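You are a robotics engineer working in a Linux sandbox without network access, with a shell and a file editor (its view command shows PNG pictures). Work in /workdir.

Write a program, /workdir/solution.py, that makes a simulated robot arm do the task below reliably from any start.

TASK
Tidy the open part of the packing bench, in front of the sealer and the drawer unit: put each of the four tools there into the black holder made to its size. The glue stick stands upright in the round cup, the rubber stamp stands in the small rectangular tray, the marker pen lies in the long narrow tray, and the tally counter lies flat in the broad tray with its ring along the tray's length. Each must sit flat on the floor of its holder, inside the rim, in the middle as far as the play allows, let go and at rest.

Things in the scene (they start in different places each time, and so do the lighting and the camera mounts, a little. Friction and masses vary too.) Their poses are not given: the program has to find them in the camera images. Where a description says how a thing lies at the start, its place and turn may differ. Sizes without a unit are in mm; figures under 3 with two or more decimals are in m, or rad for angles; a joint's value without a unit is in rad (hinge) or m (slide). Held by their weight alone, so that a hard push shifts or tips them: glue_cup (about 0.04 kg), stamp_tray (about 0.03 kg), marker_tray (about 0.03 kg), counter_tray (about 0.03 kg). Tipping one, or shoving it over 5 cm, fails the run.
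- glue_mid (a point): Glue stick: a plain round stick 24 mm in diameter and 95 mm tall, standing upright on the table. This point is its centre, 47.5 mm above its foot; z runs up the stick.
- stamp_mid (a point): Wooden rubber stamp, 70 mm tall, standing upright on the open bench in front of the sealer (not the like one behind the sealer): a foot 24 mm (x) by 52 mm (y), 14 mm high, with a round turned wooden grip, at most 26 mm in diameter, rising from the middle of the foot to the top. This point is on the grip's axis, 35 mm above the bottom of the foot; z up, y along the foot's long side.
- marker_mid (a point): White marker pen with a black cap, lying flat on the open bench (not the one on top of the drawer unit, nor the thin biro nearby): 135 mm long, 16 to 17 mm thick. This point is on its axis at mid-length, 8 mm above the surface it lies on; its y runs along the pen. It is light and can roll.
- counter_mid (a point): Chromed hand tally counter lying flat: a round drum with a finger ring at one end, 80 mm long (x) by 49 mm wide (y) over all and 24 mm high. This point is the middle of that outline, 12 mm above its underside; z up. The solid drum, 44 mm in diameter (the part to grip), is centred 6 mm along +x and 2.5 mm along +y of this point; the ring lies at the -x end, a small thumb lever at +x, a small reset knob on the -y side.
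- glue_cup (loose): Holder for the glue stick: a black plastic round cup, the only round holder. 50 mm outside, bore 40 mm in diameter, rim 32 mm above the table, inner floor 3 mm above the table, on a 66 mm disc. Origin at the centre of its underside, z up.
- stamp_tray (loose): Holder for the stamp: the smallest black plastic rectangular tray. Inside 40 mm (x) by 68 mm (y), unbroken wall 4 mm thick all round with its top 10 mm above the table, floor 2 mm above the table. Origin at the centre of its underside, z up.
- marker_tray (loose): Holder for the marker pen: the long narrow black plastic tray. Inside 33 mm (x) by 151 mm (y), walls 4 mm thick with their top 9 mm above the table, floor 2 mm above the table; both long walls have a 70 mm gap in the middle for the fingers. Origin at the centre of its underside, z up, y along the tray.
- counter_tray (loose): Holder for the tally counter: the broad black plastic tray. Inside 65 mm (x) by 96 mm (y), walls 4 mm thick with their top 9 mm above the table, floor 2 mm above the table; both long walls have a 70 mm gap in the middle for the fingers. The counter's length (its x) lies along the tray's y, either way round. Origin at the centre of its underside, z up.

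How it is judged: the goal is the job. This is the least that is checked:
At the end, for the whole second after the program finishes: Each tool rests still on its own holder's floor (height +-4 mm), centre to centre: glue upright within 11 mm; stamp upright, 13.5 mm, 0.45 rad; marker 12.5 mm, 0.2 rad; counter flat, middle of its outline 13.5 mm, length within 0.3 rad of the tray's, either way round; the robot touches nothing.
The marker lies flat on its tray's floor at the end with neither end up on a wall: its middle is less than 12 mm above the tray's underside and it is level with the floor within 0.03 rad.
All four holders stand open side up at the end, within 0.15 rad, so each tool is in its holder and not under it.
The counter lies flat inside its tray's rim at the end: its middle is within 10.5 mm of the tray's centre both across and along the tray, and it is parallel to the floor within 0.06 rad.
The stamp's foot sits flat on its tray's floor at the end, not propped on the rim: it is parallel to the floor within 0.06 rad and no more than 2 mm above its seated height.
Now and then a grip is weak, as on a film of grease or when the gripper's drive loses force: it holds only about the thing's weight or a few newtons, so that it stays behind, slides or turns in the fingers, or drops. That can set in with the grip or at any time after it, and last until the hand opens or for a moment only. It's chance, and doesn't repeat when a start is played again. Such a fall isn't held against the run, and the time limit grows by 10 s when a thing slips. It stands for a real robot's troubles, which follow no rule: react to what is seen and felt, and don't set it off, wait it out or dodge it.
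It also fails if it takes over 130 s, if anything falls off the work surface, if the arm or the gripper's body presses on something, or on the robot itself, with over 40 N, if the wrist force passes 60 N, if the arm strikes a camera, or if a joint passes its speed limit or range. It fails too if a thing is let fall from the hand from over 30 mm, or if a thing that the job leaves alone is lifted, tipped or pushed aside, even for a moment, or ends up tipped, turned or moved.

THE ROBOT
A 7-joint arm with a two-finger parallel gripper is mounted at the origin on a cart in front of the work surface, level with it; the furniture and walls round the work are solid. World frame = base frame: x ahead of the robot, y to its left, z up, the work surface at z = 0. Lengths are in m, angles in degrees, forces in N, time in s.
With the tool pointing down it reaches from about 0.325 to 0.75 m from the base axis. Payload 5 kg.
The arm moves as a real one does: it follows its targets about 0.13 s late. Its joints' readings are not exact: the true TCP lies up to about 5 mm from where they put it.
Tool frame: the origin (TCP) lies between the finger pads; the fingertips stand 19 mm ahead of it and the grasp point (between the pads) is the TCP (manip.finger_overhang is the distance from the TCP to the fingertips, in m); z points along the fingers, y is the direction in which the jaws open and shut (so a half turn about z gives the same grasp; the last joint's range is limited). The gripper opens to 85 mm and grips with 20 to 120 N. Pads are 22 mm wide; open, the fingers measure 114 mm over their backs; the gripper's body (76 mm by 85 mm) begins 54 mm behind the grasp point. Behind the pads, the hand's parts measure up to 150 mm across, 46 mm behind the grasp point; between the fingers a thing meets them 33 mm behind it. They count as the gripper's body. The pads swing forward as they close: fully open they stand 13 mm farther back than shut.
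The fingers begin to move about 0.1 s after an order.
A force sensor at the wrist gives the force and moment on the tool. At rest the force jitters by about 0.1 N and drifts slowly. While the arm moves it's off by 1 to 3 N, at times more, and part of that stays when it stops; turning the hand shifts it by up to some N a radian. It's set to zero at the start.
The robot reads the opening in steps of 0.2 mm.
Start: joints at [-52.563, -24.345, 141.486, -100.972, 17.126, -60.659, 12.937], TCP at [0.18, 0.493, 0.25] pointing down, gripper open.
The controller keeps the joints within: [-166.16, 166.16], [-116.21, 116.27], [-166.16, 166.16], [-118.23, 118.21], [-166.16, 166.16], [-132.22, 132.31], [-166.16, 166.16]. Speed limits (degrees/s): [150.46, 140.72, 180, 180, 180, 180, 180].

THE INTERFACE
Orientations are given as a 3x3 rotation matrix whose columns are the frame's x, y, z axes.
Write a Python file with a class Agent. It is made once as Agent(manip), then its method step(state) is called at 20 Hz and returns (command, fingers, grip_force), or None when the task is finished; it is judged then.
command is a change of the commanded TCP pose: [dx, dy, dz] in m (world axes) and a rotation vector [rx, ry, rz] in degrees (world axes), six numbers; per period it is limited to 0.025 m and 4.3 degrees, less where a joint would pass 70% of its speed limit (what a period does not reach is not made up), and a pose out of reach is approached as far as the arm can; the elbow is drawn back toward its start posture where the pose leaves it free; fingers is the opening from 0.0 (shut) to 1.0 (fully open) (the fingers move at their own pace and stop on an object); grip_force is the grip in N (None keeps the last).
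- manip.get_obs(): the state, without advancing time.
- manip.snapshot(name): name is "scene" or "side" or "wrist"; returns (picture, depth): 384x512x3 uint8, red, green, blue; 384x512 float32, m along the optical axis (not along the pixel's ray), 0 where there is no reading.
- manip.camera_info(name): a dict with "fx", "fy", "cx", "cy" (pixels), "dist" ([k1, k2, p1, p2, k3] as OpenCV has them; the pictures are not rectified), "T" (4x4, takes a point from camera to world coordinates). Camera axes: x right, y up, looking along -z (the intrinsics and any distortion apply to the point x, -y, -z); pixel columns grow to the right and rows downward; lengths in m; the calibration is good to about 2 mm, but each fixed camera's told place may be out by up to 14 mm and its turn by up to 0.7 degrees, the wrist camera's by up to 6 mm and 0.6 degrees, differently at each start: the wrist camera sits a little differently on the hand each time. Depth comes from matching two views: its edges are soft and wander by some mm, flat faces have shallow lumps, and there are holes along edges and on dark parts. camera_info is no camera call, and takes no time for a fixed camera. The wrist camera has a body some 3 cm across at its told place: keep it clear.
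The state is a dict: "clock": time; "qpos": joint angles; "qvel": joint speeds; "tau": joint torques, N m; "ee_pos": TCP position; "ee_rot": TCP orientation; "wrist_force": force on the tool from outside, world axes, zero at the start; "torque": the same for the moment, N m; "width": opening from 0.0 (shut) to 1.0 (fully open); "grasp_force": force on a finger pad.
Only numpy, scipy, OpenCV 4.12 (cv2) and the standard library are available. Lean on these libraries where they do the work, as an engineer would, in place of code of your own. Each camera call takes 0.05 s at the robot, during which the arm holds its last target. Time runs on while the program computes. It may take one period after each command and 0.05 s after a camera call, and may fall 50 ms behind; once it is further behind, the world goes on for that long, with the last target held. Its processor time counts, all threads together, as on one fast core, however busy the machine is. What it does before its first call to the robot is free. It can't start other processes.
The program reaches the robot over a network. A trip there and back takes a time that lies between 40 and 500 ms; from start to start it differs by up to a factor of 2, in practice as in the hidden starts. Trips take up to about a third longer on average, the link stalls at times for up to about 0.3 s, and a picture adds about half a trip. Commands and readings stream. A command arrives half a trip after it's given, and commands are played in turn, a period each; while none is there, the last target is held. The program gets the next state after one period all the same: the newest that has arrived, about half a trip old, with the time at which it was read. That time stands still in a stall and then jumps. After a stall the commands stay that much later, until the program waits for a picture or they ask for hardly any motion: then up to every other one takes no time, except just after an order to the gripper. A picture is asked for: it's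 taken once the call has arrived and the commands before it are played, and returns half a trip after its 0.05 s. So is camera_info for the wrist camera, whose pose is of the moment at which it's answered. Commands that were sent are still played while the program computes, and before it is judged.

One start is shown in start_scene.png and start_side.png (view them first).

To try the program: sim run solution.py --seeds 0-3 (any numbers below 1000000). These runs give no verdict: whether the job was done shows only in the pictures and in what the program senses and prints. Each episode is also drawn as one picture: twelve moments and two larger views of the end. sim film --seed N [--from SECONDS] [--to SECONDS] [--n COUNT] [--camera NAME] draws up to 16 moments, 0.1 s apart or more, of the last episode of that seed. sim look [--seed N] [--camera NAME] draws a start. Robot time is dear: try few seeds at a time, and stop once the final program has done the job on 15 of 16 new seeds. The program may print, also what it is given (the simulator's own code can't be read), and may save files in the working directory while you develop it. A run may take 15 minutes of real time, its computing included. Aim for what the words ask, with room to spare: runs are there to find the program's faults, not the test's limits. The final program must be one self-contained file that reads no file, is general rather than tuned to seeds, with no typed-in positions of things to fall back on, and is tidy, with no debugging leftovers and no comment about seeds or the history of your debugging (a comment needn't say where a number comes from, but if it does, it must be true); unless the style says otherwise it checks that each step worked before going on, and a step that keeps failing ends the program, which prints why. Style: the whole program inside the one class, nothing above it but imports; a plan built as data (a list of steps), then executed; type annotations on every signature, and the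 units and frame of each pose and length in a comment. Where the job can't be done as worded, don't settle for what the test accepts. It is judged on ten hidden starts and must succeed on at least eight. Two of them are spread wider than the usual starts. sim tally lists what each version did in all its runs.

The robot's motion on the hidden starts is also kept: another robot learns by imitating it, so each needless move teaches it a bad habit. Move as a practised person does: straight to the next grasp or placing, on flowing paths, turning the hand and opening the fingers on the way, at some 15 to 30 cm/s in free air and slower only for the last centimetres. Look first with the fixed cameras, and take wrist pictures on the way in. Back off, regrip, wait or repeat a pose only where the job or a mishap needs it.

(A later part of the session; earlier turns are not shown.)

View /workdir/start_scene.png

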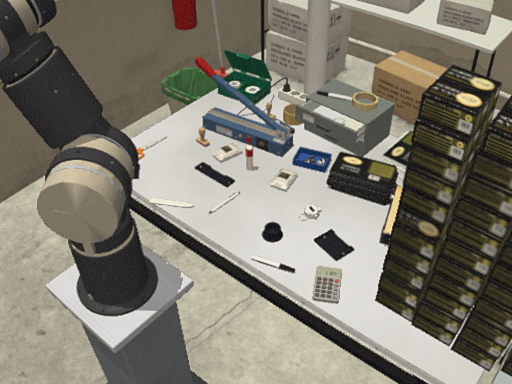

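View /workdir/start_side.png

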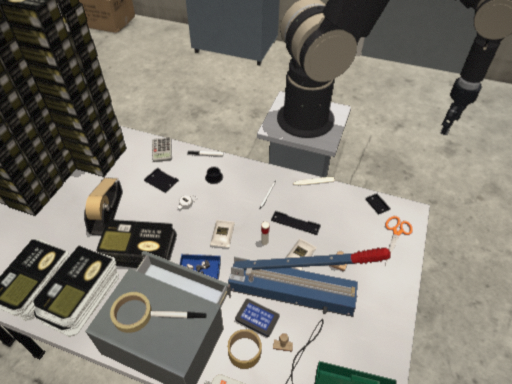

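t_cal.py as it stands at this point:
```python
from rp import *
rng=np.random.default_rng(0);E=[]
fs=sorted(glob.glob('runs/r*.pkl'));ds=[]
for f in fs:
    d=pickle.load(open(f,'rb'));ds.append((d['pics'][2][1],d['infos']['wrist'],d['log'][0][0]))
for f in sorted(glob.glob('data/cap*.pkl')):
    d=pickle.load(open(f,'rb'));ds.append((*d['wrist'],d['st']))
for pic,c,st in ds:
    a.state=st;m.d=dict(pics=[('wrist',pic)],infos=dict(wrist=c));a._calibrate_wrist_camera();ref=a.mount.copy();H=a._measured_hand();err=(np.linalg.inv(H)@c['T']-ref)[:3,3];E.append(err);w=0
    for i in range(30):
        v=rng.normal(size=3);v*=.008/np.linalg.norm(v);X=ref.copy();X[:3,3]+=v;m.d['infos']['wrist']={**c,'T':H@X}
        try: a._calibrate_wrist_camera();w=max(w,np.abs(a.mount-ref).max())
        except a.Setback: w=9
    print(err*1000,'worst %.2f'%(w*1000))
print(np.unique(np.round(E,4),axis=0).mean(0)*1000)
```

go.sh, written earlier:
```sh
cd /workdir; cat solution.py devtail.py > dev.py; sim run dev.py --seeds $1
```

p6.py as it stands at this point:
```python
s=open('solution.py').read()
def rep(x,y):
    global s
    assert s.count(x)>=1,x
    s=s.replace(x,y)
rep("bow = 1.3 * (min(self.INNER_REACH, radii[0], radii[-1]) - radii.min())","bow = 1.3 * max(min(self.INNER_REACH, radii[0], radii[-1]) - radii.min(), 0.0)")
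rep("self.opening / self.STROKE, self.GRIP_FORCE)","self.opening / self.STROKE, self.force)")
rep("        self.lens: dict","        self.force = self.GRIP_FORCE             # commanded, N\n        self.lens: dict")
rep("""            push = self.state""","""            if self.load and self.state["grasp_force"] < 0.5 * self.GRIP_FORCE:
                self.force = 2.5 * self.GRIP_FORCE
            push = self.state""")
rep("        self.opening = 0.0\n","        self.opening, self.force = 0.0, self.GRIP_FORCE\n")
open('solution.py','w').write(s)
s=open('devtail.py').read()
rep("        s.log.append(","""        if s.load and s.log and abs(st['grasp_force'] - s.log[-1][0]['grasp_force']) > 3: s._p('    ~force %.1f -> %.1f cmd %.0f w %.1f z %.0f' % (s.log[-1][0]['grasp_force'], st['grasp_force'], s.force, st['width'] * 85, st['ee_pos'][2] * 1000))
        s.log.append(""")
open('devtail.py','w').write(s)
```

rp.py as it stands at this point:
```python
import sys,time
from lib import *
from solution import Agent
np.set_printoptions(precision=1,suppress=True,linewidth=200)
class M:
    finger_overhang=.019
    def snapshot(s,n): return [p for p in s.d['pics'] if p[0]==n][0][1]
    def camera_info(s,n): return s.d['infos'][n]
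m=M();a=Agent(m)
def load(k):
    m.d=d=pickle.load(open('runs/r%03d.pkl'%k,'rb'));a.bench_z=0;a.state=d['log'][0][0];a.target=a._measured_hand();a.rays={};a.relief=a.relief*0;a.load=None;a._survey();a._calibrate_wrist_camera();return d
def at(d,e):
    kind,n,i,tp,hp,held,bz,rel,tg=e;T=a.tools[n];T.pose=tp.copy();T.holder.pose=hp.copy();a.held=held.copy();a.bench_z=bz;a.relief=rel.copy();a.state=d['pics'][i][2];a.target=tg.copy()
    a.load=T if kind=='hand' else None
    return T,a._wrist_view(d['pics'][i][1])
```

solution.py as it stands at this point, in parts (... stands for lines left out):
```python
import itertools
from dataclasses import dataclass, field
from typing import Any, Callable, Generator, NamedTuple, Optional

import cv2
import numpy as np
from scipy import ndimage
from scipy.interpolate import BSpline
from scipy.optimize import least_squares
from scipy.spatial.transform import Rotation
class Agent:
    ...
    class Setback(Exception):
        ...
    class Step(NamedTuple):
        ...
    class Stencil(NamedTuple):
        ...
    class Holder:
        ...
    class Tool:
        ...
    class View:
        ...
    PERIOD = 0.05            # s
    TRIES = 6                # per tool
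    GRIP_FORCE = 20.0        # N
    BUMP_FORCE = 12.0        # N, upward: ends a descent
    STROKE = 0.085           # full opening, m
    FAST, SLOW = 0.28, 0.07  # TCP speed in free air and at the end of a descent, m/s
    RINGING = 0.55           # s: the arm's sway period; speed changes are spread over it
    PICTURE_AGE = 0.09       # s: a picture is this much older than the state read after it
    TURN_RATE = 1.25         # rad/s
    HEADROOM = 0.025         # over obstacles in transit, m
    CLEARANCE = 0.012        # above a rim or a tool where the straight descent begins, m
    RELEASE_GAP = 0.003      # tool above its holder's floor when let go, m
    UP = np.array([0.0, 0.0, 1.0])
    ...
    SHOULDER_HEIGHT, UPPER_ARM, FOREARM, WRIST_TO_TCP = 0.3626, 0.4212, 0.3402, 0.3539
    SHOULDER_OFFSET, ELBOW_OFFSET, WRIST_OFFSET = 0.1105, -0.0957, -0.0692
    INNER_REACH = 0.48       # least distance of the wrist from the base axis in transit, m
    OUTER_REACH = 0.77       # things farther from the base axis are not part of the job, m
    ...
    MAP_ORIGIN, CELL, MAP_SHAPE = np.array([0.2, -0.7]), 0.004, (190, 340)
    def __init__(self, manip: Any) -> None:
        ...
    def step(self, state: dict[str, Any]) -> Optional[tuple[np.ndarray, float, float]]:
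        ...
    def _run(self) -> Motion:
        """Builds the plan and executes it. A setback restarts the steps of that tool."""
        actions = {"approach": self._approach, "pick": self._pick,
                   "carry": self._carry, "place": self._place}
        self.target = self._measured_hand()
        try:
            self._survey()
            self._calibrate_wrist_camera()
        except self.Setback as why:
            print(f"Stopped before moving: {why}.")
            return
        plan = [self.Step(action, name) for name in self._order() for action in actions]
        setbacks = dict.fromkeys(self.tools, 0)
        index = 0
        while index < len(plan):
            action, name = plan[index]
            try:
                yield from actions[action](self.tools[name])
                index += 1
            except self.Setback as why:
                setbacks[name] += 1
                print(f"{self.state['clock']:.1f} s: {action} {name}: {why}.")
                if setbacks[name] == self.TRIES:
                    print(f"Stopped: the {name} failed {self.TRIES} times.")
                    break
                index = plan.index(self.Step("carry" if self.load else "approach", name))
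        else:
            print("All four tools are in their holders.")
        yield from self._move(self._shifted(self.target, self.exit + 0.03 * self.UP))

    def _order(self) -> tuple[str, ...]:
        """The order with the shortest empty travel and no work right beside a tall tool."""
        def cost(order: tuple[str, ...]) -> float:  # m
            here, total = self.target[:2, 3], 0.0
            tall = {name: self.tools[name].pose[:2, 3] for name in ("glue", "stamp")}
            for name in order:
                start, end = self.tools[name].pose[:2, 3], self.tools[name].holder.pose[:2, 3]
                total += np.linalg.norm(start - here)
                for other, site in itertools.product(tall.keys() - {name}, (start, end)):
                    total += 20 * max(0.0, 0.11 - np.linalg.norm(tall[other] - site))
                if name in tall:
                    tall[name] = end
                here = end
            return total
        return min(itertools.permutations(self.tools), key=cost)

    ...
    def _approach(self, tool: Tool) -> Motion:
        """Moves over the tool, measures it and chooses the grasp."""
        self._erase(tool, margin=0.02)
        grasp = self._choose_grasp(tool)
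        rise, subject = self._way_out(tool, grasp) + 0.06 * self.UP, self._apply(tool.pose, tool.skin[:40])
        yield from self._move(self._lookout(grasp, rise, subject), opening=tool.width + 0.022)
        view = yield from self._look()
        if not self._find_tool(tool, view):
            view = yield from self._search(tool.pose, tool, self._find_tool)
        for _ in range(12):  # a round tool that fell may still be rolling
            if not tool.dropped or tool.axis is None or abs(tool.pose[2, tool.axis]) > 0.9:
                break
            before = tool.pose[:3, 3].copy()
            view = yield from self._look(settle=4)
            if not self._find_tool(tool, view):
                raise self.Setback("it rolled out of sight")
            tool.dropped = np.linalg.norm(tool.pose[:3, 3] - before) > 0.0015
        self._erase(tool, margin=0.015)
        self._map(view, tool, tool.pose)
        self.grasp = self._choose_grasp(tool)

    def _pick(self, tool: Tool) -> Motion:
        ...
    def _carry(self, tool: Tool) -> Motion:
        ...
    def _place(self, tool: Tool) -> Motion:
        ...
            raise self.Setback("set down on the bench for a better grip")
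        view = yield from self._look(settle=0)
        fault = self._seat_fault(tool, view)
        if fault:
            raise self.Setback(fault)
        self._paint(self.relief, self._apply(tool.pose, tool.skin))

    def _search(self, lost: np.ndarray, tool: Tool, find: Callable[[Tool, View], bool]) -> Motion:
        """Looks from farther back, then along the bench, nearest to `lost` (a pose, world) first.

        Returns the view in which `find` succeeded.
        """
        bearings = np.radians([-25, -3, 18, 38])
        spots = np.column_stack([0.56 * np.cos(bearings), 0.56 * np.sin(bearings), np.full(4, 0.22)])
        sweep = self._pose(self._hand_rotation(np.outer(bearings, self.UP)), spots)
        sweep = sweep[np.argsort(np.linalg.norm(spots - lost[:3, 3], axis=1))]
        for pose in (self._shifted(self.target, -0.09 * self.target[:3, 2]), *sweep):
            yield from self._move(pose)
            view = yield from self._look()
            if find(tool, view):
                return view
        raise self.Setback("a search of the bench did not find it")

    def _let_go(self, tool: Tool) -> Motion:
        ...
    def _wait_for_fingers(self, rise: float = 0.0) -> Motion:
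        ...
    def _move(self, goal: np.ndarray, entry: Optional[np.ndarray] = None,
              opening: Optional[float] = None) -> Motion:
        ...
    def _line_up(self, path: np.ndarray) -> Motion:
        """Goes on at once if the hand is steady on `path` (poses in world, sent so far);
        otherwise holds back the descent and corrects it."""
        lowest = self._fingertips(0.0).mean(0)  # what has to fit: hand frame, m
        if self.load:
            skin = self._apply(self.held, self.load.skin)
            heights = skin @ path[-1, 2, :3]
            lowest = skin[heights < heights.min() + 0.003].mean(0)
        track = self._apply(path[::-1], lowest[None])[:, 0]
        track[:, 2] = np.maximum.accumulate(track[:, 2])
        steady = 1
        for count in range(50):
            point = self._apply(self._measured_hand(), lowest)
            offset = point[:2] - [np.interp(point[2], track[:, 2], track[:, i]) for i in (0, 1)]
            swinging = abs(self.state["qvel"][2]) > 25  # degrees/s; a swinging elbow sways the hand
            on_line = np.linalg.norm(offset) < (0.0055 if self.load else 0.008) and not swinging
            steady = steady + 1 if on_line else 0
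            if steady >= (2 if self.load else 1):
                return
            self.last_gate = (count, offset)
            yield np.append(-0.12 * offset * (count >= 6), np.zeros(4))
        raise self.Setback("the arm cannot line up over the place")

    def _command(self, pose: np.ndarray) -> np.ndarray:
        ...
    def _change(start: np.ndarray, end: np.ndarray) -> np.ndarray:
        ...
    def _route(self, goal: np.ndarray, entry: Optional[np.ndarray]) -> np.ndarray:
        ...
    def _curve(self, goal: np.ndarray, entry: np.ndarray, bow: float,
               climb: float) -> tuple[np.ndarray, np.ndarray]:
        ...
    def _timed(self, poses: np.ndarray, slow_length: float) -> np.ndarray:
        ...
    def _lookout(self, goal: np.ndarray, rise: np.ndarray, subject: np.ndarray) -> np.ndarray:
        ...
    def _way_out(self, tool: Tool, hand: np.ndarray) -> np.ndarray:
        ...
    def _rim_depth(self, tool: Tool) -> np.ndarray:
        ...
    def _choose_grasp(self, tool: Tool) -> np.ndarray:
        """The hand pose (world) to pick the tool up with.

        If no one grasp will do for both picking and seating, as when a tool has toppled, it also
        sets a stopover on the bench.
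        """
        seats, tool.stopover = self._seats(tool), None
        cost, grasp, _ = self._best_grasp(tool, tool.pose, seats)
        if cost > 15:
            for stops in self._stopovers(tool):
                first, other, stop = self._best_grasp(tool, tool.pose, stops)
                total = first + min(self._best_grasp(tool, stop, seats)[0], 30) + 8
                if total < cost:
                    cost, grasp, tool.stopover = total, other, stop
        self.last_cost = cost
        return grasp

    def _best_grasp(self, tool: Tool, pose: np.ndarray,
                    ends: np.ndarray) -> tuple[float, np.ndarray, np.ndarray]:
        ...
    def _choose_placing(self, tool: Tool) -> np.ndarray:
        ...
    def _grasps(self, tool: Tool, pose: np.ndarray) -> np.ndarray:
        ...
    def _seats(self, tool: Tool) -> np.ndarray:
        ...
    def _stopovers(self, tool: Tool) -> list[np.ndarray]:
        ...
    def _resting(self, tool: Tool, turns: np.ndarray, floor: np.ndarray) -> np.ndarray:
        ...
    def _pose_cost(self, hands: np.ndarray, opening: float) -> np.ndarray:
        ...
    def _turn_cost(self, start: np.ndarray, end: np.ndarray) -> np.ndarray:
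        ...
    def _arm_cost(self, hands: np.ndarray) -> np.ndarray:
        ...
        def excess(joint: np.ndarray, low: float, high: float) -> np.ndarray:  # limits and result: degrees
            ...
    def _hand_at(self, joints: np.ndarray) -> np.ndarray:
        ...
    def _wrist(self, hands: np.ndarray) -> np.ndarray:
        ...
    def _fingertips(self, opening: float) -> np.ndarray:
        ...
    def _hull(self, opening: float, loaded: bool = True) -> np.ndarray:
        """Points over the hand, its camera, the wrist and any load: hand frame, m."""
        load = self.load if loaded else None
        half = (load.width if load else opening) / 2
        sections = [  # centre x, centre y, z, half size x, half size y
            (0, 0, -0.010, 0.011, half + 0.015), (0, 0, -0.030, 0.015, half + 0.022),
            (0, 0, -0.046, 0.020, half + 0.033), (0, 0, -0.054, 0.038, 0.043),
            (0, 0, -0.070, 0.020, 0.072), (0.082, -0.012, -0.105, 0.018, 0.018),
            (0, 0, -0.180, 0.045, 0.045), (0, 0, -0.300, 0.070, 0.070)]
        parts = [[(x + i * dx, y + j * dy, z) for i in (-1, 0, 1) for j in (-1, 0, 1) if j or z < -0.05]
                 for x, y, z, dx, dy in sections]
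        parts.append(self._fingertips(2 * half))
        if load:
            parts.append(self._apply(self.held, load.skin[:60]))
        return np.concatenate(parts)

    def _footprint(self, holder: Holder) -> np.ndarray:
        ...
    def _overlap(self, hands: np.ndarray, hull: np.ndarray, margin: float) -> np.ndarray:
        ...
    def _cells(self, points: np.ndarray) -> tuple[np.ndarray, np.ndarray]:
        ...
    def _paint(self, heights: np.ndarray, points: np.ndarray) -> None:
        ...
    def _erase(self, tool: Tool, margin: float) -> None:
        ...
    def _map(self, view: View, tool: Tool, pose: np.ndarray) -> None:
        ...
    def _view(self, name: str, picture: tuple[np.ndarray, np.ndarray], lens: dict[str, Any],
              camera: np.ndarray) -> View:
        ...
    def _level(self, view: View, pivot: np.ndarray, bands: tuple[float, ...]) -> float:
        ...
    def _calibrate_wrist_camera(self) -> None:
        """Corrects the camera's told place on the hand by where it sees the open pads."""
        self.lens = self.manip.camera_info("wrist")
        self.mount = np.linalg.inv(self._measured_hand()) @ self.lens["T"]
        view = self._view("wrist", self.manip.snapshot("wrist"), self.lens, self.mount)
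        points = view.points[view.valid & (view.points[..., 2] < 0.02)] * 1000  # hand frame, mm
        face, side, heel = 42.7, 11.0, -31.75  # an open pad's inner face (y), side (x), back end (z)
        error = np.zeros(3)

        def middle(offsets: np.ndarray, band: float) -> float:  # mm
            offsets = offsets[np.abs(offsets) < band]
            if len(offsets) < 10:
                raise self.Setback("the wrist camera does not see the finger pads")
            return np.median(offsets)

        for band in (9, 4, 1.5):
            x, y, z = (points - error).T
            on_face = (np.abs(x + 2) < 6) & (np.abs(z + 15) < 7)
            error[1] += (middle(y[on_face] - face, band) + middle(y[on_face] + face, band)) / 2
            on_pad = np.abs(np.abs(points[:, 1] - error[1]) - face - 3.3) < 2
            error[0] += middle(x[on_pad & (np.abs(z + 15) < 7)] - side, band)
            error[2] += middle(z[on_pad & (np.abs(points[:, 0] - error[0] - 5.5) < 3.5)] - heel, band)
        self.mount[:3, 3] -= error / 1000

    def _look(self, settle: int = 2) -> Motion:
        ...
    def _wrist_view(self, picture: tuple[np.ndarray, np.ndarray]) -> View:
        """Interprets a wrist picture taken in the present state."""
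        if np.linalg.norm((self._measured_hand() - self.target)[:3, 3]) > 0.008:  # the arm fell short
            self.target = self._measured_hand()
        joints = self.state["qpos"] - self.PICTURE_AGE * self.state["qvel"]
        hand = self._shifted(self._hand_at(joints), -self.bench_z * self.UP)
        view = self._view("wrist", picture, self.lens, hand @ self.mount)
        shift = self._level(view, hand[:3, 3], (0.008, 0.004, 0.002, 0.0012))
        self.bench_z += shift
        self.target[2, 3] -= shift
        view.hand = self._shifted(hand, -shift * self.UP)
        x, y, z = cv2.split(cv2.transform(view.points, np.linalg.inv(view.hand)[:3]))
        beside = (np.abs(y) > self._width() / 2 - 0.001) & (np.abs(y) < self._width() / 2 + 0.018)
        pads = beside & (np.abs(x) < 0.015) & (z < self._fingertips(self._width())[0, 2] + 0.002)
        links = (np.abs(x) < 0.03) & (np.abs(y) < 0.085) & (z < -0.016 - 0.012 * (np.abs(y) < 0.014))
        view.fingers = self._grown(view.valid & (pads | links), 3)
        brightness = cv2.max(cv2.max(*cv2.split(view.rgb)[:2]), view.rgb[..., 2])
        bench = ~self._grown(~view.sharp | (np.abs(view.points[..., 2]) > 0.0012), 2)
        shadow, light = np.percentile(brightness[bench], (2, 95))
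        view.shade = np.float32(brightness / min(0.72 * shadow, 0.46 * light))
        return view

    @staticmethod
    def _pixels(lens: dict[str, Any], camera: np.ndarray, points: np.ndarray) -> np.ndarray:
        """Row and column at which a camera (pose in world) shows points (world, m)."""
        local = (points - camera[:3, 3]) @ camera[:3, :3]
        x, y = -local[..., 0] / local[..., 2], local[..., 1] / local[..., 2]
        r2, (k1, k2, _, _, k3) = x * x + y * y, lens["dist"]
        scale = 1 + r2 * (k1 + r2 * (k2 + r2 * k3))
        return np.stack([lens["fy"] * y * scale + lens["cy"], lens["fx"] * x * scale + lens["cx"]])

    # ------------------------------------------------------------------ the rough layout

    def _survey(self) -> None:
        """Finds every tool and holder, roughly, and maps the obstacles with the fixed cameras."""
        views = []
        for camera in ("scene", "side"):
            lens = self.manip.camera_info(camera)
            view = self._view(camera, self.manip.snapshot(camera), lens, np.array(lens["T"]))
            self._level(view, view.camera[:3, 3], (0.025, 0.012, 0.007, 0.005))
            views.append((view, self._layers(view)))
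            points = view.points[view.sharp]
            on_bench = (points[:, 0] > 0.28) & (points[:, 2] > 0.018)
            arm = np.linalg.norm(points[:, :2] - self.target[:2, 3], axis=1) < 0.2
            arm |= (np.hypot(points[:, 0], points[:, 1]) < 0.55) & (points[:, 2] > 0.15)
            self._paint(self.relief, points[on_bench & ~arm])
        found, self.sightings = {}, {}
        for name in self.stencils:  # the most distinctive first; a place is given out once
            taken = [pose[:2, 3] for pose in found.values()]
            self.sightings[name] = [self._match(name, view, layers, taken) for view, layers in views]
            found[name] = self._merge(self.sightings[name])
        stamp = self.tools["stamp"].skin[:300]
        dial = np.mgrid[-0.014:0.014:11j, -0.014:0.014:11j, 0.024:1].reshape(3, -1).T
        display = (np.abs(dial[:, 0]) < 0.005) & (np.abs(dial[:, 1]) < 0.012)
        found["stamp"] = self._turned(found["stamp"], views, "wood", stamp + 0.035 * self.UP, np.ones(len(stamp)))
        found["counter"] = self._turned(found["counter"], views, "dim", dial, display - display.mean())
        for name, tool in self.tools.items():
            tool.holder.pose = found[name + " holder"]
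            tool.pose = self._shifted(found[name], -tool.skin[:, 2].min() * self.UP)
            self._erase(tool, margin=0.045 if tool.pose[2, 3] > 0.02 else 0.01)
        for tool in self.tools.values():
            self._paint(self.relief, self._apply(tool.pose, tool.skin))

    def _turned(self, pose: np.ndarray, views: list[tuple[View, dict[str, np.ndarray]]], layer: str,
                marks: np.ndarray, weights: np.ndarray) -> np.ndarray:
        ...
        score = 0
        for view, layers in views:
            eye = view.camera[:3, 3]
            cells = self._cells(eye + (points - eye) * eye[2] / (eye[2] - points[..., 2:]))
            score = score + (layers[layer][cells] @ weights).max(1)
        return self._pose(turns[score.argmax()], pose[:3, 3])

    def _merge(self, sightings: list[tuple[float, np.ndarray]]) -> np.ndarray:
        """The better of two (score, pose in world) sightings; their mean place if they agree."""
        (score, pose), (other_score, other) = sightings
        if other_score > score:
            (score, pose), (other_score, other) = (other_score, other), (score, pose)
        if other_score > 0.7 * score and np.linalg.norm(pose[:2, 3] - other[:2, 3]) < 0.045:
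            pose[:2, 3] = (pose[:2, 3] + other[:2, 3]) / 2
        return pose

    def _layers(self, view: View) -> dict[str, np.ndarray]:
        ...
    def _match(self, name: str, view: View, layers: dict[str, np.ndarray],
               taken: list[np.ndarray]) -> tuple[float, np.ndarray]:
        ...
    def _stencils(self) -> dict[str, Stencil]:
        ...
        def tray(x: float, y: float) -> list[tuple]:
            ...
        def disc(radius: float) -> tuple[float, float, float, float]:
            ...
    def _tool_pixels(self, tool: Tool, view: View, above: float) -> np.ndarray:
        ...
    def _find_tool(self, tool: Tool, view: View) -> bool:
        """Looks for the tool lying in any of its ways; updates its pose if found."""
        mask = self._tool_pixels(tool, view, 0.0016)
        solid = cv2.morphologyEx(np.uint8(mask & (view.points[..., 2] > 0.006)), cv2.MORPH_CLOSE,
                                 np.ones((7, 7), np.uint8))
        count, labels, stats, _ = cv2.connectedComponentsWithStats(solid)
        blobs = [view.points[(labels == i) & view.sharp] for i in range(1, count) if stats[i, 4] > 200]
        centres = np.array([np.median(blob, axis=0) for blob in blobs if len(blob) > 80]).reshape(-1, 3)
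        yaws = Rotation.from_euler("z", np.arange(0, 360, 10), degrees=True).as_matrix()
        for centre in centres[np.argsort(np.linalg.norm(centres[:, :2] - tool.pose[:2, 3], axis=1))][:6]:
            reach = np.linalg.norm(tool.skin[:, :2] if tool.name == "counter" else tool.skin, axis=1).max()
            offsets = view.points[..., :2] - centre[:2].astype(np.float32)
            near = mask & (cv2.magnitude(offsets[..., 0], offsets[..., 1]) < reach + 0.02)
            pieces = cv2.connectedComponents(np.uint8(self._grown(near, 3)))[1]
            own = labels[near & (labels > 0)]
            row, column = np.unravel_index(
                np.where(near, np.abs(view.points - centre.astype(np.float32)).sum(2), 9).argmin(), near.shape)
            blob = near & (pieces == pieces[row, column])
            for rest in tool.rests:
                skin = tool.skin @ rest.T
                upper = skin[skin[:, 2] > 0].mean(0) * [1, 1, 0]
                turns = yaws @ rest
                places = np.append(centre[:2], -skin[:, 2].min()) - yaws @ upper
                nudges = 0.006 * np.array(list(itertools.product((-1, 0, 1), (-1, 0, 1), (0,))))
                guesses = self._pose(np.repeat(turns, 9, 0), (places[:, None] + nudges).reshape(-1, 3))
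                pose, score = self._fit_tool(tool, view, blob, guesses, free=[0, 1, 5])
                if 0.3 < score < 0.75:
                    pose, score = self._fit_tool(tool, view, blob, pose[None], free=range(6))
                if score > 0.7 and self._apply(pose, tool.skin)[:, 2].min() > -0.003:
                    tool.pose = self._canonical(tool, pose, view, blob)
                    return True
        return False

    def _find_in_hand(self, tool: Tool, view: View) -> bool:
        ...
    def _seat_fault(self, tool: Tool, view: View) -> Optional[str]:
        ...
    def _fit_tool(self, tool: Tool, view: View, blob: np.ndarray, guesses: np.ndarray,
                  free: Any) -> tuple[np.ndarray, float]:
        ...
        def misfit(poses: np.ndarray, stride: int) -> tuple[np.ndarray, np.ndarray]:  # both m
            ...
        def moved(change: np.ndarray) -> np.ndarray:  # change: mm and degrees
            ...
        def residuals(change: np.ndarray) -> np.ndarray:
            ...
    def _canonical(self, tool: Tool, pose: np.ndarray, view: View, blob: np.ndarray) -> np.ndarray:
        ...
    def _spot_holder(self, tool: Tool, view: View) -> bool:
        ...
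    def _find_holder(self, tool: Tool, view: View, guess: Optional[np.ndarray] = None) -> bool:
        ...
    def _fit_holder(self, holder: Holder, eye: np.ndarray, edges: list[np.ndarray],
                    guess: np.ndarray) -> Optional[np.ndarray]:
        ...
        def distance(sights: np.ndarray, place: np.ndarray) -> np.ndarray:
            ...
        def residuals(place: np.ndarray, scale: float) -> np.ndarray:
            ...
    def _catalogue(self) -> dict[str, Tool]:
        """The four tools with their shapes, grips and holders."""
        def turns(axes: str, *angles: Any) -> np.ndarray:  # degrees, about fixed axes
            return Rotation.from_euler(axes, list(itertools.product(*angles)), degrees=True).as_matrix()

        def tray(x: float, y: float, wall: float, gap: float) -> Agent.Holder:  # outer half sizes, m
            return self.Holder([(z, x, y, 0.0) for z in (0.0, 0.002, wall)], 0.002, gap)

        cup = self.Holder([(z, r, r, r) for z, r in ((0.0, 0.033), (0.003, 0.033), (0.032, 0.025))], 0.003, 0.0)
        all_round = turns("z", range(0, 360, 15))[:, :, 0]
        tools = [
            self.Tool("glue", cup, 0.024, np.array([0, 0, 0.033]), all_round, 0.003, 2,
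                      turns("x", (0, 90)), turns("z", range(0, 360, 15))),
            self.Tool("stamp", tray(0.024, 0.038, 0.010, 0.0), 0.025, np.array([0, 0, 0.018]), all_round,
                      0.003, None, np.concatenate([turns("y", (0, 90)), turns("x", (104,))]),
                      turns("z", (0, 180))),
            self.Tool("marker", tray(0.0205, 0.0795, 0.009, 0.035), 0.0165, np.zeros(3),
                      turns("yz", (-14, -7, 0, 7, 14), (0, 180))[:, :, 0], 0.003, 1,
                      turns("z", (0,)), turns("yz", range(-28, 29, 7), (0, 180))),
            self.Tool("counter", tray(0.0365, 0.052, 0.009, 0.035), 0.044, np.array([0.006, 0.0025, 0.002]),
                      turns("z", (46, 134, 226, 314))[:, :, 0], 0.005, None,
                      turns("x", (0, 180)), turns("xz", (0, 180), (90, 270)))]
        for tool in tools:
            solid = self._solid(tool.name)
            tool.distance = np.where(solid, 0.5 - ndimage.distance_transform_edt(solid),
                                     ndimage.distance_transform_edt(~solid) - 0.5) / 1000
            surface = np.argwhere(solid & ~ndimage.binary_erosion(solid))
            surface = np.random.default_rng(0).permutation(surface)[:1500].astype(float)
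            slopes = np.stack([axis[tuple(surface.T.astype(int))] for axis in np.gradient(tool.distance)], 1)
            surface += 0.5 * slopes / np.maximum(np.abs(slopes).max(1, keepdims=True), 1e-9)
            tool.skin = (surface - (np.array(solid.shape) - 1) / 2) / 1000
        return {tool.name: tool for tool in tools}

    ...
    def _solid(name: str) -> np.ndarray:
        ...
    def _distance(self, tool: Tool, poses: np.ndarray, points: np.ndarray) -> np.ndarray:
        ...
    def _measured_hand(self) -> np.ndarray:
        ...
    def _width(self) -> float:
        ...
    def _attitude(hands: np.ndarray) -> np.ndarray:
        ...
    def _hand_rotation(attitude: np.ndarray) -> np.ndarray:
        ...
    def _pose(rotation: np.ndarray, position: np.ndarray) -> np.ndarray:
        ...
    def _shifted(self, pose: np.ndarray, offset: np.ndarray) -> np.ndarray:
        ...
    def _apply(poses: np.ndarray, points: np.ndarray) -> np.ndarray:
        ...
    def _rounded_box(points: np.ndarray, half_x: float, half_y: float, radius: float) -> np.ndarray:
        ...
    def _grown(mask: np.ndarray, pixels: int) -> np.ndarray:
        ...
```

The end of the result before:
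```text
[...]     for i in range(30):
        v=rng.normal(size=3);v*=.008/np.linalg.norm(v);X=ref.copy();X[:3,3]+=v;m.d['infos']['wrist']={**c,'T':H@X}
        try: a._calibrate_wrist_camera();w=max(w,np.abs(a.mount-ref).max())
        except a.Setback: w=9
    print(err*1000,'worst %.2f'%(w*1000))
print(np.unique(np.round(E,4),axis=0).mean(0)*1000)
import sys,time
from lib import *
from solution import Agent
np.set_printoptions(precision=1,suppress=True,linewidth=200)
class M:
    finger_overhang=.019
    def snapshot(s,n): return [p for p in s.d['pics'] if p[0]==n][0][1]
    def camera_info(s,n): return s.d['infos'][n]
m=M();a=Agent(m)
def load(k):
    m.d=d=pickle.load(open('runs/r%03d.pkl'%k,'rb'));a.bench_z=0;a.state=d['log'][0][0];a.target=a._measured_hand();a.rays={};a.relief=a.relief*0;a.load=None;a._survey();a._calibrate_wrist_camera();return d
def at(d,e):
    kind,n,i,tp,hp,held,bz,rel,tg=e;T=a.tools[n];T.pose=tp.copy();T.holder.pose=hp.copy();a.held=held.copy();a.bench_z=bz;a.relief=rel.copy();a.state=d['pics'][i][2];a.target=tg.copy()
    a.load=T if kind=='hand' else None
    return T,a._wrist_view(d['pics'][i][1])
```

```bash
cd /workdir && cat -n solution.py | sed -n '957,1128p'
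```

```bash
cd /workdir && time python3 t_cal.py; ls runs | wc -l; sim tally
```

```text
   957	        return False
   958	
   959	    def _find_in_hand(self, tool: Tool, view: View) -> bool:
   960	        """Measures how the tool sits in the fingers, allowing for its having slid or turned."""
   961	        local = cv2.transform(view.points, np.linalg.inv(view.hand)[:3])
   962	        blob = (self._tool_pixels(tool, view, 0.03) & (np.abs(local[..., 1]) < 0.045)
   963	                & (cv2.magnitude(local[..., 0], local[..., 2]) < 0.115))
   964	        blob &= view.points[..., 2] > cv2.dilate(self.relief, np.ones((7, 7)))[self._cells(view.points)] + 0.01
   965	        pose, score = self._fit_tool(tool, view, blob, (view.hand @ self.held)[None], free=range(6))
   966	        if score < 0.85:
   967	            pivots = Rotation.from_euler("y", np.arange(-90, 91, 10), degrees=True).as_matrix()
   968	            slides = itertools.product(np.arange(-0.016, 0.017, 0.008), (0,), np.arange(0, 0.04, 0.006))
   969	            slips = np.array([self._pose(pivots, np.array(slide)) for slide in slides]).reshape(-1, 4, 4)
   970	            other, other_score = self._fit_tool(tool, view, blob, view.hand @ slips @ self.held, range(6))
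   971	            if other_score > score + 0.03:
   972	                pose, score = other, other_score
   973	        if score > 0.5:
   974	            twist = self._change(view.hand @ self.held, pose)[5]
   975	            if abs(twist) < 5:  # degrees; with the fingers in the way, less than this is noise
   976	                grip = self._apply(pose, tool.grip)
   977	                turn = Rotation.from_euler("z", -twist, degrees=True).as_matrix()
   978	                pose = self._pose(turn, grip - turn @ grip) @ pose
   979	            self.held = np.linalg.inv(view.hand) @ pose
   980	        return score > 0.5 or self._width() > 0.4 * tool.width
   981	
   982	    def _seat_fault(self, tool: Tool, view: View) -> Optional[str]:
   983	        """Measures the tool just let go. Says what is wrong with how it sits, if anything."""
   984	        blob = self._tool_pixels(tool, view, tool.holder.floor + 0.002)
   985	        blob[blob] = self._distance(tool, tool.pose, view.points[blob]) < 0.016
   986	        pose, score = self._fit_tool(tool, view, blob, tool.pose[None], free=range(6))
   987	        if score < 0.6:
   988	            return "it is not where it was let go"
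   989	        tool.pose = pose
   990	        self._find_holder(tool, view)  # it may have been nudged
   991	        seats = self._seats(tool)
   992	        if tool.axis is None:
   993	            turns = Rotation.from_matrix(pose[:3, :3] @ seats[:, :3, :3].transpose(0, 2, 1)).as_rotvec()
   994	        else:
   995	            turns = np.cross(seats[:, :3, tool.axis], pose[:3, tool.axis])
   996	        nearest = np.linalg.norm(turns, axis=1).argmin()
   997	        tilt, twist = np.linalg.norm(turns[nearest, :2]), abs(turns[nearest, 2])
   998	        offset = pose[:3, 3] - seats[nearest, :3, 3] + self.RELEASE_GAP * self.UP
   999	        self.last_seat = (score, offset, tilt, twist)
  1000	        if offset[2] > 0.0028 or tilt > (0.04 if tool.name == "marker" else 0.08):
  1001	            return f"it sits {offset[2] * 1000:.0f} mm high and tilted by {tilt:.2f} rad"
  1002	        if np.linalg.norm(offset[:2]) > 0.007 or twist > 0.16:
  1003	            return f"it sits {np.linalg.norm(offset[:2]) * 1000:.0f} mm off centre, turned {twist:.2f} rad"
  1004	        return None
  1005	
  1006	    def _fit_tool(self, tool: Tool, view: View, blob: np.ndarray, guesses: np.ndarray,
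  1007	                  free: Any) -> tuple[np.ndarray, float]:
  1008	        """Fits the tool's shape to a blob of pixels, from the best of the guesses (tool in world).
  1009	
  1010	        `free` lists what may change: 0..2 place, 3..5 turn, world axes. Returns the pose and a
  1011	        score from 0 to 1. The points must lie on the tool, and the tool must not stick out over
  1012	        pixels that show something behind it.
  1013	        """
  1014	        points = view.points[blob & view.sharp].astype(float)
  1015	        if len(points) < 80:
  1016	            return guesses[0], 0.0
  1017	        points = points[np.linspace(0, len(points) - 1, 400).astype(int)]
  1018	        behind = view.valid & ~blob & ~view.fingers
  1019	        metres_per_pixel = np.linalg.norm(points.mean(0) - view.camera[:3, 3]) / view.lens["fx"]
  1020	        overhang = cv2.distanceTransform(np.uint8(behind), cv2.DIST_L2, 3).astype(float) * metres_per_pixel
  1021	
  1022	        def misfit(poses: np.ndarray, stride: int) -> tuple[np.ndarray, np.ndarray]:  # both m
  1023	            pixels = self._pixels(view.lens, view.camera, self._apply(poses, tool.skin[:200:stride]))
  1024	            return (self._distance(tool, poses, points[::stride]),
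  1025	                    ndimage.map_coordinates(overhang, pixels, order=1))
  1026	
  1027	        def moved(change: np.ndarray) -> np.ndarray:  # change: mm and degrees
  1028	            full = np.zeros(6)
  1029	            full[list(free)] = change
  1030	            turn = cv2.Rodrigues(np.radians(full[3:]))[0]
  1031	            return self._pose(turn @ start[:3, :3], start[:3, 3] + full[:3] / 1000)
  1032	
  1033	        def residuals(change: np.ndarray) -> np.ndarray:
  1034	            off, out = misfit(moved(change), 1)
  1035	            return np.concatenate([np.arctan(off / 0.002), np.arctan(out / 0.003), 0.08 * change])
  1036	
  1037	        start = guesses[np.minimum(np.abs(np.hstack(misfit(guesses, 4))), 0.008).sum(1).argmin()]
  1038	        pose = moved(least_squares(residuals, np.zeros(len(free)), method="lm", x_scale=1.0,
  1039	                                   ftol=1e-3, max_nfev=60).x)
  1040	        off, out = misfit(pose, 1)
  1041	        self.last_fit = (tool.name, np.mean(np.abs(off) < 0.003), np.mean(out < 0.003), pose)
  1042	        return pose, np.mean(np.abs(off) < 0.003) * np.mean(out < 0.003) ** 2
  1043	
  1044	    def _canonical(self, tool: Tool, pose: np.ndarray, view: View, blob: np.ndarray) -> np.ndarray:
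  1045	        """Settles what shape leaves open in a pose (tool in world): the glue's red cap marks its
  1046	        top, and a round tool that lies down gets a level x axis."""
  1047	        pose = pose.copy()
  1048	        if tool.name == "glue":
  1049	            cap = view.points[blob & view.sharp & (view.rgb[..., 0] > 1.8 * view.rgb[..., 1])]
  1050	            if len(cap) and (cap.mean(0) - pose[:3, 3]) @ pose[:3, 2] < 0:
  1051	                pose[:3, 1:3] *= -1
  1052	        if tool.axis is not None and abs(pose[2, tool.axis]) < 0.9:
  1053	            along = pose[:3, tool.axis].copy()
  1054	            level = np.cross(along, self.UP) / np.linalg.norm(along[:2])
  1055	            pose[:3, 0] = level
  1056	            pose[:3, 3 - tool.axis] = np.cross(level, along) * (1 if tool.axis == 1 else -1)
  1057	        return pose
  1058	
  1059	    def _spot_holder(self, tool: Tool, view: View) -> bool:
  1060	        """Looks for the tool's holder anywhere in a wrist picture."""
  1061	        return self._find_holder(tool, view) or self._find_holder(
  1062	            tool, view, self._match(tool.name + " holder", view, self._layers(view), [])[1])
  1063	
  1064	    def _find_holder(self, tool: Tool, view: View, guess: Optional[np.ndarray] = None) -> bool:
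  1065	        """Measures the holder near its last pose, or near `guess` (world); updates it if found."""
  1066	        holder = tool.holder
  1067	        guess = holder.pose if guess is None else guess
  1068	        height = view.points[..., 2] * view.valid
  1069	        light_things = ~self._grown((height < 0.005) | (view.shade < 1), 2)
  1070	        hidden = view.fingers | (height > holder.outline[-1][0] + 0.012) | self._grown(light_things, 2)
  1071	        hidden[[0, -1]] = hidden[:, [0, -1]] = True
  1072	        hidden = self._grown(hidden, 4)
  1073	        window = np.ones((5, 5), np.uint8)
  1074	        midway = cv2.erode(view.shade, window) / 2 + cv2.dilate(view.shade, window) / 2
  1075	        for level in (1.0, 0.8, 1.2):  # glare and shadows shift the best threshold
  1076	            dark = view.shade < level
  1077	            dark |= self._grown(dark, 2) & (view.shade < midway)
  1078	            patches, _ = cv2.findContours(np.uint8(dark & ~hidden), cv2.RETR_EXTERNAL, cv2.CHAIN_APPROX_NONE)
  1079	            seen = ~self._grown(hidden, 2)
  1080	            edges = [self.rays["wrist"][rows, columns][seen[rows, columns]] @ view.camera[:3, :3].T
  1081	                     for columns, rows in (patch[:, 0].T for patch in patches)]
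  1082	            pose = self._fit_holder(holder, view.camera[:3, 3], edges, guess)
  1083	            if pose is not None:
  1084	                holder.pose = pose
  1085	                return True
  1086	        return False
  1087	
  1088	    def _fit_holder(self, holder: Holder, eye: np.ndarray, edges: list[np.ndarray],
  1089	                    guess: np.ndarray) -> Optional[np.ndarray]:
  1090	        """The holder's pose (world) whose outline grazes the lines of sight from `eye` (world, m).
  1091	
  1092	        `edges` holds their directions (world) for each dark patch. Returns None unless the
  1093	        outline fits and enough of it shows to fix its place both ways.
  1094	        """
  1095	        def distance(sights: np.ndarray, place: np.ndarray) -> np.ndarray:
  1096	            """How far (m) the lines pass outside the holder at `place` (world x, y, yaw)."""
  1097	            cos, sin = np.cos(place[2]), np.sin(place[2])
  1098	            gaps = []
  1099	            for z, *shape in holder.outline:
  1100	                crossing = eye[:2] + sights[:, :2] * (z - eye[2]) / sights[:, 2:]
  1101	                local = (crossing - place[:2]) @ [[cos, -sin], [sin, cos]]
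  1102	                no_wall = (np.abs(local[:, 1]) < holder.gap) & (z > holder.floor)
  1103	                gaps.append(self._rounded_box(local, *shape) + no_wall)
  1104	            return np.min(gaps, axis=0) + 0.0004  # an edge pixel's centre lies just inside
  1105	
  1106	        def residuals(place: np.ndarray, scale: float) -> np.ndarray:
  1107	            return np.concatenate([np.arctan(distance(edge, place) / scale),
  1108	                                   (place - start) * [10, 10, 1]])
  1109	
  1110	        start = np.append(guess[:2, 3], np.arctan2(guess[1, 0], guess[0, 0]))
  1111	        edges = [edge for edge in edges if len(edge) > 40 and np.median(distance(edge, start)) < 0.02]
  1112	        if not edges:
  1113	            return None
  1114	        edge = np.concatenate(edges)[::2]
  1115	        trials = start + list(itertools.product(*[np.arange(-0.024, 0.025, 0.008)] * 2, (0,)))
  1116	        place = trials[np.argmin([np.abs(residuals(trial, 0.006)).sum() for trial in trials])]
  1117	        for scale in (0.006, 0.002):
  1118	            fit = least_squares(residuals, place, args=(scale,), method="lm", ftol=1e-3,
  1119	                                x_scale=[0.001, 0.001, 0.02])
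  1120	            place = fit.x
  1121	        fitting = np.mean(np.abs(distance(edge, place)) < 0.002)
  1122	        support = np.linalg.svd(fit.jac[:-3, :2] * scale, compute_uv=False).min() ** 2  # edge points
  1123	        self.last_holder = (fitting, support, place, start)
  1124	        if fitting < 0.7 or support < 8:
  1125	            return None
  1126	        return self._pose(Rotation.from_euler("z", place[2]).as_matrix(), np.append(place[:2], 0))
  1127	
  1128	    # ------------------------------------------------------------------ the things
```

```text
[-3.7  2.8 -1.8] worst 0.00
[0.5 0.8 5. ] worst 0.00
[ 0.2  1.1 -2.4] worst 9000.00
[-2.4 -3.3 -1. ] worst 0.00
[-4.7  1.3  0.4] worst 9000.00
[3.7 2.3 2.7] worst 9000.00
[-0.4  2.6 -3.9] worst 0.00
[-0.4 -1.1 -1.3] worst 0.00
[-1.7 -1.4 -1.4] worst 0.00
[-4.5 -2.9  3.2] worst 0.00
[ 1.8  0.4 -3.4] worst 0.00
[-0.2  3.  -1.7] worst 0.00
[-5.4  2.4  2. ] worst 0.01
[ 1.8  0.3 -3. ] worst 0.00
[-3.   2.3 -0.7] worst 9000.00
[-0.3  3.6 -3. ] worst 9000.00
[-5.4  2.4  2. ] worst 0.01
[ 1.  -4.6 -3.6] worst 0.00
[-3.5 -0.5 -3.4] worst 0.00
[-3.6  2.8 -1.6] worst 0.00
[ 0.1  1.1 -2.4] worst 0.00
[-4.7  1.3  0.3] worst 0.00
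[-2.3 -3.4 -1.1] worst 0.00
[0.6 0.8 5. ] worst 0.04
[3.7 2.2 2.7] worst 0.00
[-0.4  2.6 -3.8] worst 0.00
[-0.4 -1.1 -1.3] worst 0.00
[-1.8 -1.5 -1.4] worst 0.02
[-4.5 -3.   3.3] worst 0.00
[-0.2  3.  -1.6] worst 0.00
[-5.5  2.3  2. ] worst 0.00
[-1.4  0.6 -0.5]
19
version 1, cap.py: 12 runs, on seeds 0-11; peak wrist force 0 N, highest fall 0 mm
version 2, ex.py: 1 runs, on seeds 0; peak wrist force 2 N, highest fall 0 mm
version 3, dev.py: 1 runs, on seeds 0; peak wrist force 10 N, highest fall 1 mm
version 4, dev.py: 4 runs, on seeds 1-4; peak wrist force 22 N, highest fall 2 mm
version 5, dev.py: 4 runs, on seeds 5-8; peak wrist force 42 N, highest fall 1 mm
version 6, dev.py: 4 runs, on seeds 9-12; peak wrist force 54 N, highest fall 2 mm
version 7, dev.py: 1 runs, on seeds 11; peak wrist force 41 N, highest fall 2 mm
version 8, dev.py: 4 runs, on seeds 11-14; peak wrist force 5 N, highest fall 3 mm
version 9, dev.py: 2 runs, on seeds 15-16; peak wrist force 4 N, highest fall 4 mm
The program as it stands hasn't run.

real	0m4.520s
user	0m4.740s
sys	0m0.277s
```

```bash
cd /workdir && cp solution.py sol_v10.py && cat > p13.py <<'EOF'
s=open('solution.py').read()
old=s[s.index("        def middle(offsets: np.ndarray, band: float)"):s.index("        self.mount[:3, 3] -= error / 1000")]
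new='''        def middle(offsets: np.ndarray, band: float) -> float:  # mm; not a number if too few are near
            offsets = offsets[np.abs(offsets) < band]
            return np.median(offsets) if len(offsets) >= 10 else np.nan

        for band in (11, 9, 4, 1.5):
            x, y, z = (points - error).T
            on_face = (np.abs(x + 2) < 6) & (np.abs(z + 15) < 7)
            across = (middle(y[on_face] - face, band) + middle(y[on_face] + face, band)) / 2
            on_pad = np.abs(np.abs(y - np.nan_to_num(across)) - face - 3.3) < 2
            sideways = middle(x[on_pad & (np.abs(z + 15) < 7)] - side, band)
            along = middle(z[on_pad & (np.abs(x - np.nan_to_num(sideways) - 5.5) < 3.5)] - heel, band)
            error += np.nan_to_num([sideways, across, along])
        if np.isnan([sideways, across, along]).any():
            raise self.Setback("the wrist camera does not see the finger pads")
'''
s=s.replace(old,new)
open('solution.py','w').write(s)
EOF
python3 p13.py; python3 t_cal.py
```

```text
[-3.7  2.8 -1.8] worst 0.00
[0.5 0.8 5. ] worst 0.00
[ 0.2  1.1 -2.4] worst 0.00
[-2.4 -3.3 -1. ] worst 0.00
[-4.7  1.3  0.4] worst 0.00
[3.7 2.3 2.7] worst 0.00
[-0.4  2.6 -3.9] worst 0.00
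[-0.4 -1.1 -1.3] worst 0.00
[-1.7 -1.4 -1.4] worst 0.00
[-4.5 -2.9  3.2] worst 0.00
[ 1.8  0.4 -3.4] worst 0.00
[-0.2  3.  -1.7] worst 0.00
[-5.4  2.4  2. ] worst 0.00
[ 1.8  0.3 -3. ] worst 0.00
[-3.   2.3 -0.7] worst 0.00
[-0.3  3.6 -3. ] worst 0.00
[-5.4  2.4  2. ] worst 0.00
[ 1.  -4.6 -3.6] worst 0.00
[-3.5 -0.5 -3.4] worst 0.00
[-3.6  2.8 -1.6] worst 0.00
[ 0.1  1.1 -2.4] worst 0.00
[-4.7  1.3  0.3] worst 0.00
[-2.3 -3.4 -1.1] worst 0.00
[0.6 0.8 5. ] worst 0.00
[3.7 2.2 2.7] worst 0.00
[-0.4  2.6 -3.8] worst 0.00
[-0.4 -1.1 -1.3] worst 0.00
[-1.8 -1.5 -1.4] worst 0.00
[-4.5 -3.   3.3] worst 0.00
[-0.2  3.  -1.6] worst 0.00
[-5.5  2.3  2. ] worst 0.00
[-1.4  0.6 -0.5]
```

```bash
cd /workdir && cat > p14.py <<'EOF'
s=open('solution.py').read()
def rep(a,b,n=1):
    global s
    assert s.count(a)==n,(a,s.count(a))
    s=s.replace(a,b)
rep("NamedTuple, Optional\n","NamedTuple, Optional, Sequence\n")
old=s[s.index('        actions = {"approach"'):s.index("    def _order(")]
rep(old,'''        self.target = self._measured_hand()
        if not self._prepare():
            return
        actions = {"approach": self._approach, "pick": self._pick, "carry": self._carry,
                   "place": self._place, "withdraw": self._withdraw}
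        order = self._order()
        plan = [self.Step(action, name) for name in order for action in ("approach", "pick", "carry", "place")]
        plan.append(self.Step("withdraw", order[-1]))

        setbacks, index = dict.fromkeys(order, 0), 0
        while index < len(plan):
            action, name = plan[index]
            try:
                yield from actions[action](self.tools[name])
                index += 1
            except self.Setback as why:
                setbacks[name] += 1
                print(f"{self.state['clock']:.1f} s: {action} {name}: {why}.")
                if setbacks[name] == self.TRIES:
                    print(f"Stopped: the {name} failed {self.TRIES} times.")
                    return
                index = plan.index(self.Step("carry" if self.load else "approach", name))
        print("All four tools are in their holders.")

    def _prepare(self) -> bool:
        """Surveys the bench and calibrates the wrist camera before moving. Says if that worked."""
        for _ in range(self.TRIES):
            try:
                self._survey()
                self._calibrate_wrist_camera()
                return True
            except self.Setback as why:
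                print(f"First look: {why}.")
        print(f"Stopped: the first look failed {self.TRIES} times.")
        return False

''')
rep('''    def _search(self, lost''','''    def _withdraw(self, tool: Tool) -> Motion:
        """Lifts the hand clear of the last tool."""
        yield from self._move(self._shifted(self.target, self._way_out(tool, self.target) + 0.03 * self.UP))

    def _search(self, lost''')
rep('''        rise, subject = self._way_out(tool, grasp) + 0.06 * self.UP, self._apply(tool.pose, tool.skin[:40])
''','''        rise = self._way_out(tool, grasp) + 0.06 * self.UP
        subject = self._apply(tool.pose, tool.skin[:40])
''')
rep("            self.last_gate = (count, offset)\n","")
rep("        self.last_cost = cost\n","")
rep("        self.last_seat = (score, offset, tilt, twist)\n","")
rep("        self.last_fit = (tool.name, np.mean(np.abs(off) < 0.003), np.mean(out < 0.003), pose)\n","")
rep("        self.last_holder = (fitting, support, place, start)\n","")
rep("            own = labels[near & (labels > 0)]\n","")
rep("free: Any)","free: Sequence[int])")
rep("*angles: Any)","*angles: Sequence[int])")
rep('''"""Points over the hand, its camera, the wrist and any load: hand frame, m."""''',
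'''"""Points (hand frame, m) over the hand at an opening (m), its camera and the wrist.

        If `loaded`, a tool being held is included and sets the opening.
        """''')
rep('''        found, self.sightings = {}, {}
''','''        found = {}
''')
rep('''            self.sightings[name] = [self._match(name, view, layers, taken) for view, layers in views]
            found[name] = self._merge(self.sightings[name])
''','''            found[name] = self._merge(name, [self._match(name, view, layers, taken) for view, layers in views])
''')
rep('''    def _merge(self, sightings:''','''    def _merge(self, name: str, sightings:''')
rep('''        if other_score > 0.7 * score and''','''        if score == -np.inf:
            raise self.Setback(f"the fixed cameras do not show the {name}")
        if other_score > 0.7 * score and''')
rep('''        views = []
        for camera in''','''        views, self.relief[:] = [], 0
        for camera in''')
rep('''        shadow, light = np.percentile''','''        if not bench.any():
            raise self.Setback("the camera does not see the bench")
        shadow, light = np.percentile''')
rep('''        yaws = Rotation.from_euler("z", np.arange(0, 360, 10), degrees=True).as_matrix()
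        for centre in centres[np.argsort(np.linalg.norm(centres[:, :2] - tool.pose[:2, 3], axis=1))][:6]:
            reach = np.linalg.norm(tool.skin[:, :2] if tool.name == "counter" else tool.skin, axis=1).max()
''','''        centres = centres[np.linalg.norm(centres[:, :2], axis=1) < self.OUTER_REACH]
        yaws = Rotation.from_euler("z", np.arange(0, 360, 10), degrees=True).as_matrix()
        reach = np.linalg.norm(tool.skin[:, :2] if tool.name == "counter" else tool.skin, axis=1).max()
        for centre in centres[np.argsort(np.linalg.norm(centres[:, :2] - tool.pose[:2, 3], axis=1))][:6]:
''')
open('solution.py','w').write(s)
EOF
python3 p14.py
cat > mkdev.py <<'EOF'
import sys
s=open('solution.py').read()
def before(a,b):
    global s
    assert s.count(a)==1,a
    s=s.replace(a,b+a)
before("            yield np.append(-0.12 * offset","            self.last_gate = (count, offset)\n")
before("        return grasp\n","        self.last_cost = cost\n")
before("        if offset[2] > 0.0028","        self.last_seat = (score, offset, tilt, twist)\n")
before("        return pose, np.mean(np.abs(off)","        self.last_fit = (tool.name, np.mean(np.abs(off) < 0.003), np.mean(out < 0.003), pose)\n")
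before("        if fitting < 0.7 or","        self.last_holder = (fitting, support, place, start)\n")
open('soldev.py','w').write(s)
open('dev.py','w').write(s+''.join(open(f).read() for f in ['devtail.py']+sys.argv[1:]))
EOF
python3 mkdev.py; sed -i 's/from solution import/from soldev import/' rp.py; echo 'cd /workdir; python3 mkdev.py $2; sim run dev.py --seeds $1' > go.sh
awk 'length>110{print FILENAME":"FNR": "length}' solution.py; python3 -m pyflakes solution.py 2>&1 | head; cat t_survey.py; cat t_fit.py
```

View /workdir/start_scene.png

```text
solution.py:138: 111
solution.py:802: 111
solution.py:806: 114
solution.py:842: 118
solution.py:857: 114
solution.py:911: 113
solution.py:912: 112
solution.py:960: 111
solution.py:982: 111
solution.py:1153: 112
solution.py:1188: 113
import sys,time
from lib import *
from solution import Agent
np.set_printoptions(precision=3,suppress=True,linewidth=170)
class M:
    finger_overhang=.019
    def snapshot(s,n): return s.d[n][0]
    def camera_info(s,n): return s.d[n][1]
m=M();t=time.time();a=Agent(m);print('init',time.time()-t)
ims=[]
for f in sorted(glob.glob(sys.argv[1] if len(sys.argv)>1 else 'data/cap*.pkl')):
    m.d=pickle.load(open(f,'rb'));a.state=m.d['st'];a.target=a._measured_hand();a.relief[:]=0;a.rays={}
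    t=time.process_time();a._survey();a._calibrate_wrist_camera();t=time.process_time()-t
    print(f,'%.2fs'%t,' '.join('%s %.2f/%.2f(%d)'%(n[:2]+n[-2:],s[0][0],s[1][0],1000*np.linalg.norm(s[0][1][:2,3]-s[1][1][:2,3])) for n,s in a.sightings.items()))
    kw=dict(res=.002,X=(.25,.8),Y=(-.6,.55))
    o=(ortho(m.d['scene'][0][0],m.d['scene'][1],**kw)//2+ortho(m.d['side'][0][0],m.d['side'][1],**kw)//2)[:,:,::-1].copy()
    px=lambda p:(int((.55-p[1])/.002),int((.8-p[0])/.002))
    for (n,t),c in zip(a.tools.items(),[(0,0,255),(0,140,255),(0,200,0),(255,0,0)]):
        for p in a._apply(t.pose,t.skin[:150]): cv2.circle(o,px(p),0,c)
        _,hx,hy,_=t.holder.outline[0]
        cv2.polylines(o,[np.array([px(p) for p in a._apply(t.holder.pose,np.array([[hx,hy,0],[-hx,hy,0],[-hx,-hy,0],[hx,-hy,0]]))])],True,c)
    cv2.putText(o,f[5:],(5,15),0,.5,(0,0,255));ims.append(o)
while len(ims)%3: ims.append(ims[0]*0)
cv2.imwrite('pics/o.png',np.vstack([np.hstack(ims[i:i+3]) for i in range(0,len(ims),3)]))
from rp import *
ims=[]
for k in map(int,sys.argv[2:]):
    d=load(k)
    for e in d['ev']:
        if e[1]!=sys.argv[1]: continue
        T,v=at(d,e)
        if e[0]=='tool': ok=a._find_tool(T,v);P=T.pose
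        elif e[0]=='hand': ok=a._find_in_hand(T,v);P=v.hand@a.held
        else: ok=a._seat_fault(T,v);P=T.pose
        S=2;o=cv2.resize(((v.rgb[:,:,::-1]/255.)**.7*255).astype(np.uint8),None,fx=S,fy=S)
        px=lambda Q:((a._pixels(v.lens,v.camera,Q)[::-1].T+.5)*S).astype(int)
        sk=T.skin if T.name!='counter' else T.skin[(T.skin[:,2]>.0115)|(np.hypot(T.skin[:,0]-.006,T.skin[:,1]-.0025)>.023)]
        for p in px(a._apply(P,sk[:500])): cv2.circle(o,tuple(p),0,(0,0,255))
        if e[0]=='seat':
          for z,hx,hy,rad in T.holder.outline[::2]:
            t=np.linspace(0,6.283,40);q=np.c_[rad*np.cos(t),rad*np.sin(t),t*0+z] if rad else np.array([[hx,hy,z],[-hx,hy,z],[-hx,-hy,z],[hx,-hy,z]])
            cv2.polylines(o,[px(a._apply(T.holder.pose,q))],True,(0,255,0))
        c,r=px(P[None,:3,3])[0];r=np.clip(r,0,767);c=np.clip(c,0,1023);o=np.pad(o,((250,250),(250,250),(0,0)))[r:r+500,c:c+500].copy();cv2.putText(o,'%d %s %s'%(k,e[0],ok),(5,15),0,.5,(0,255,255));ims.append(o)
while len(ims)%4: ims.append(ims[0]*0)
cv2.imwrite('pics/o.png',np.vstack([np.hstack(ims[i:i+4]) for i in range(0,len(ims),4)]))
```

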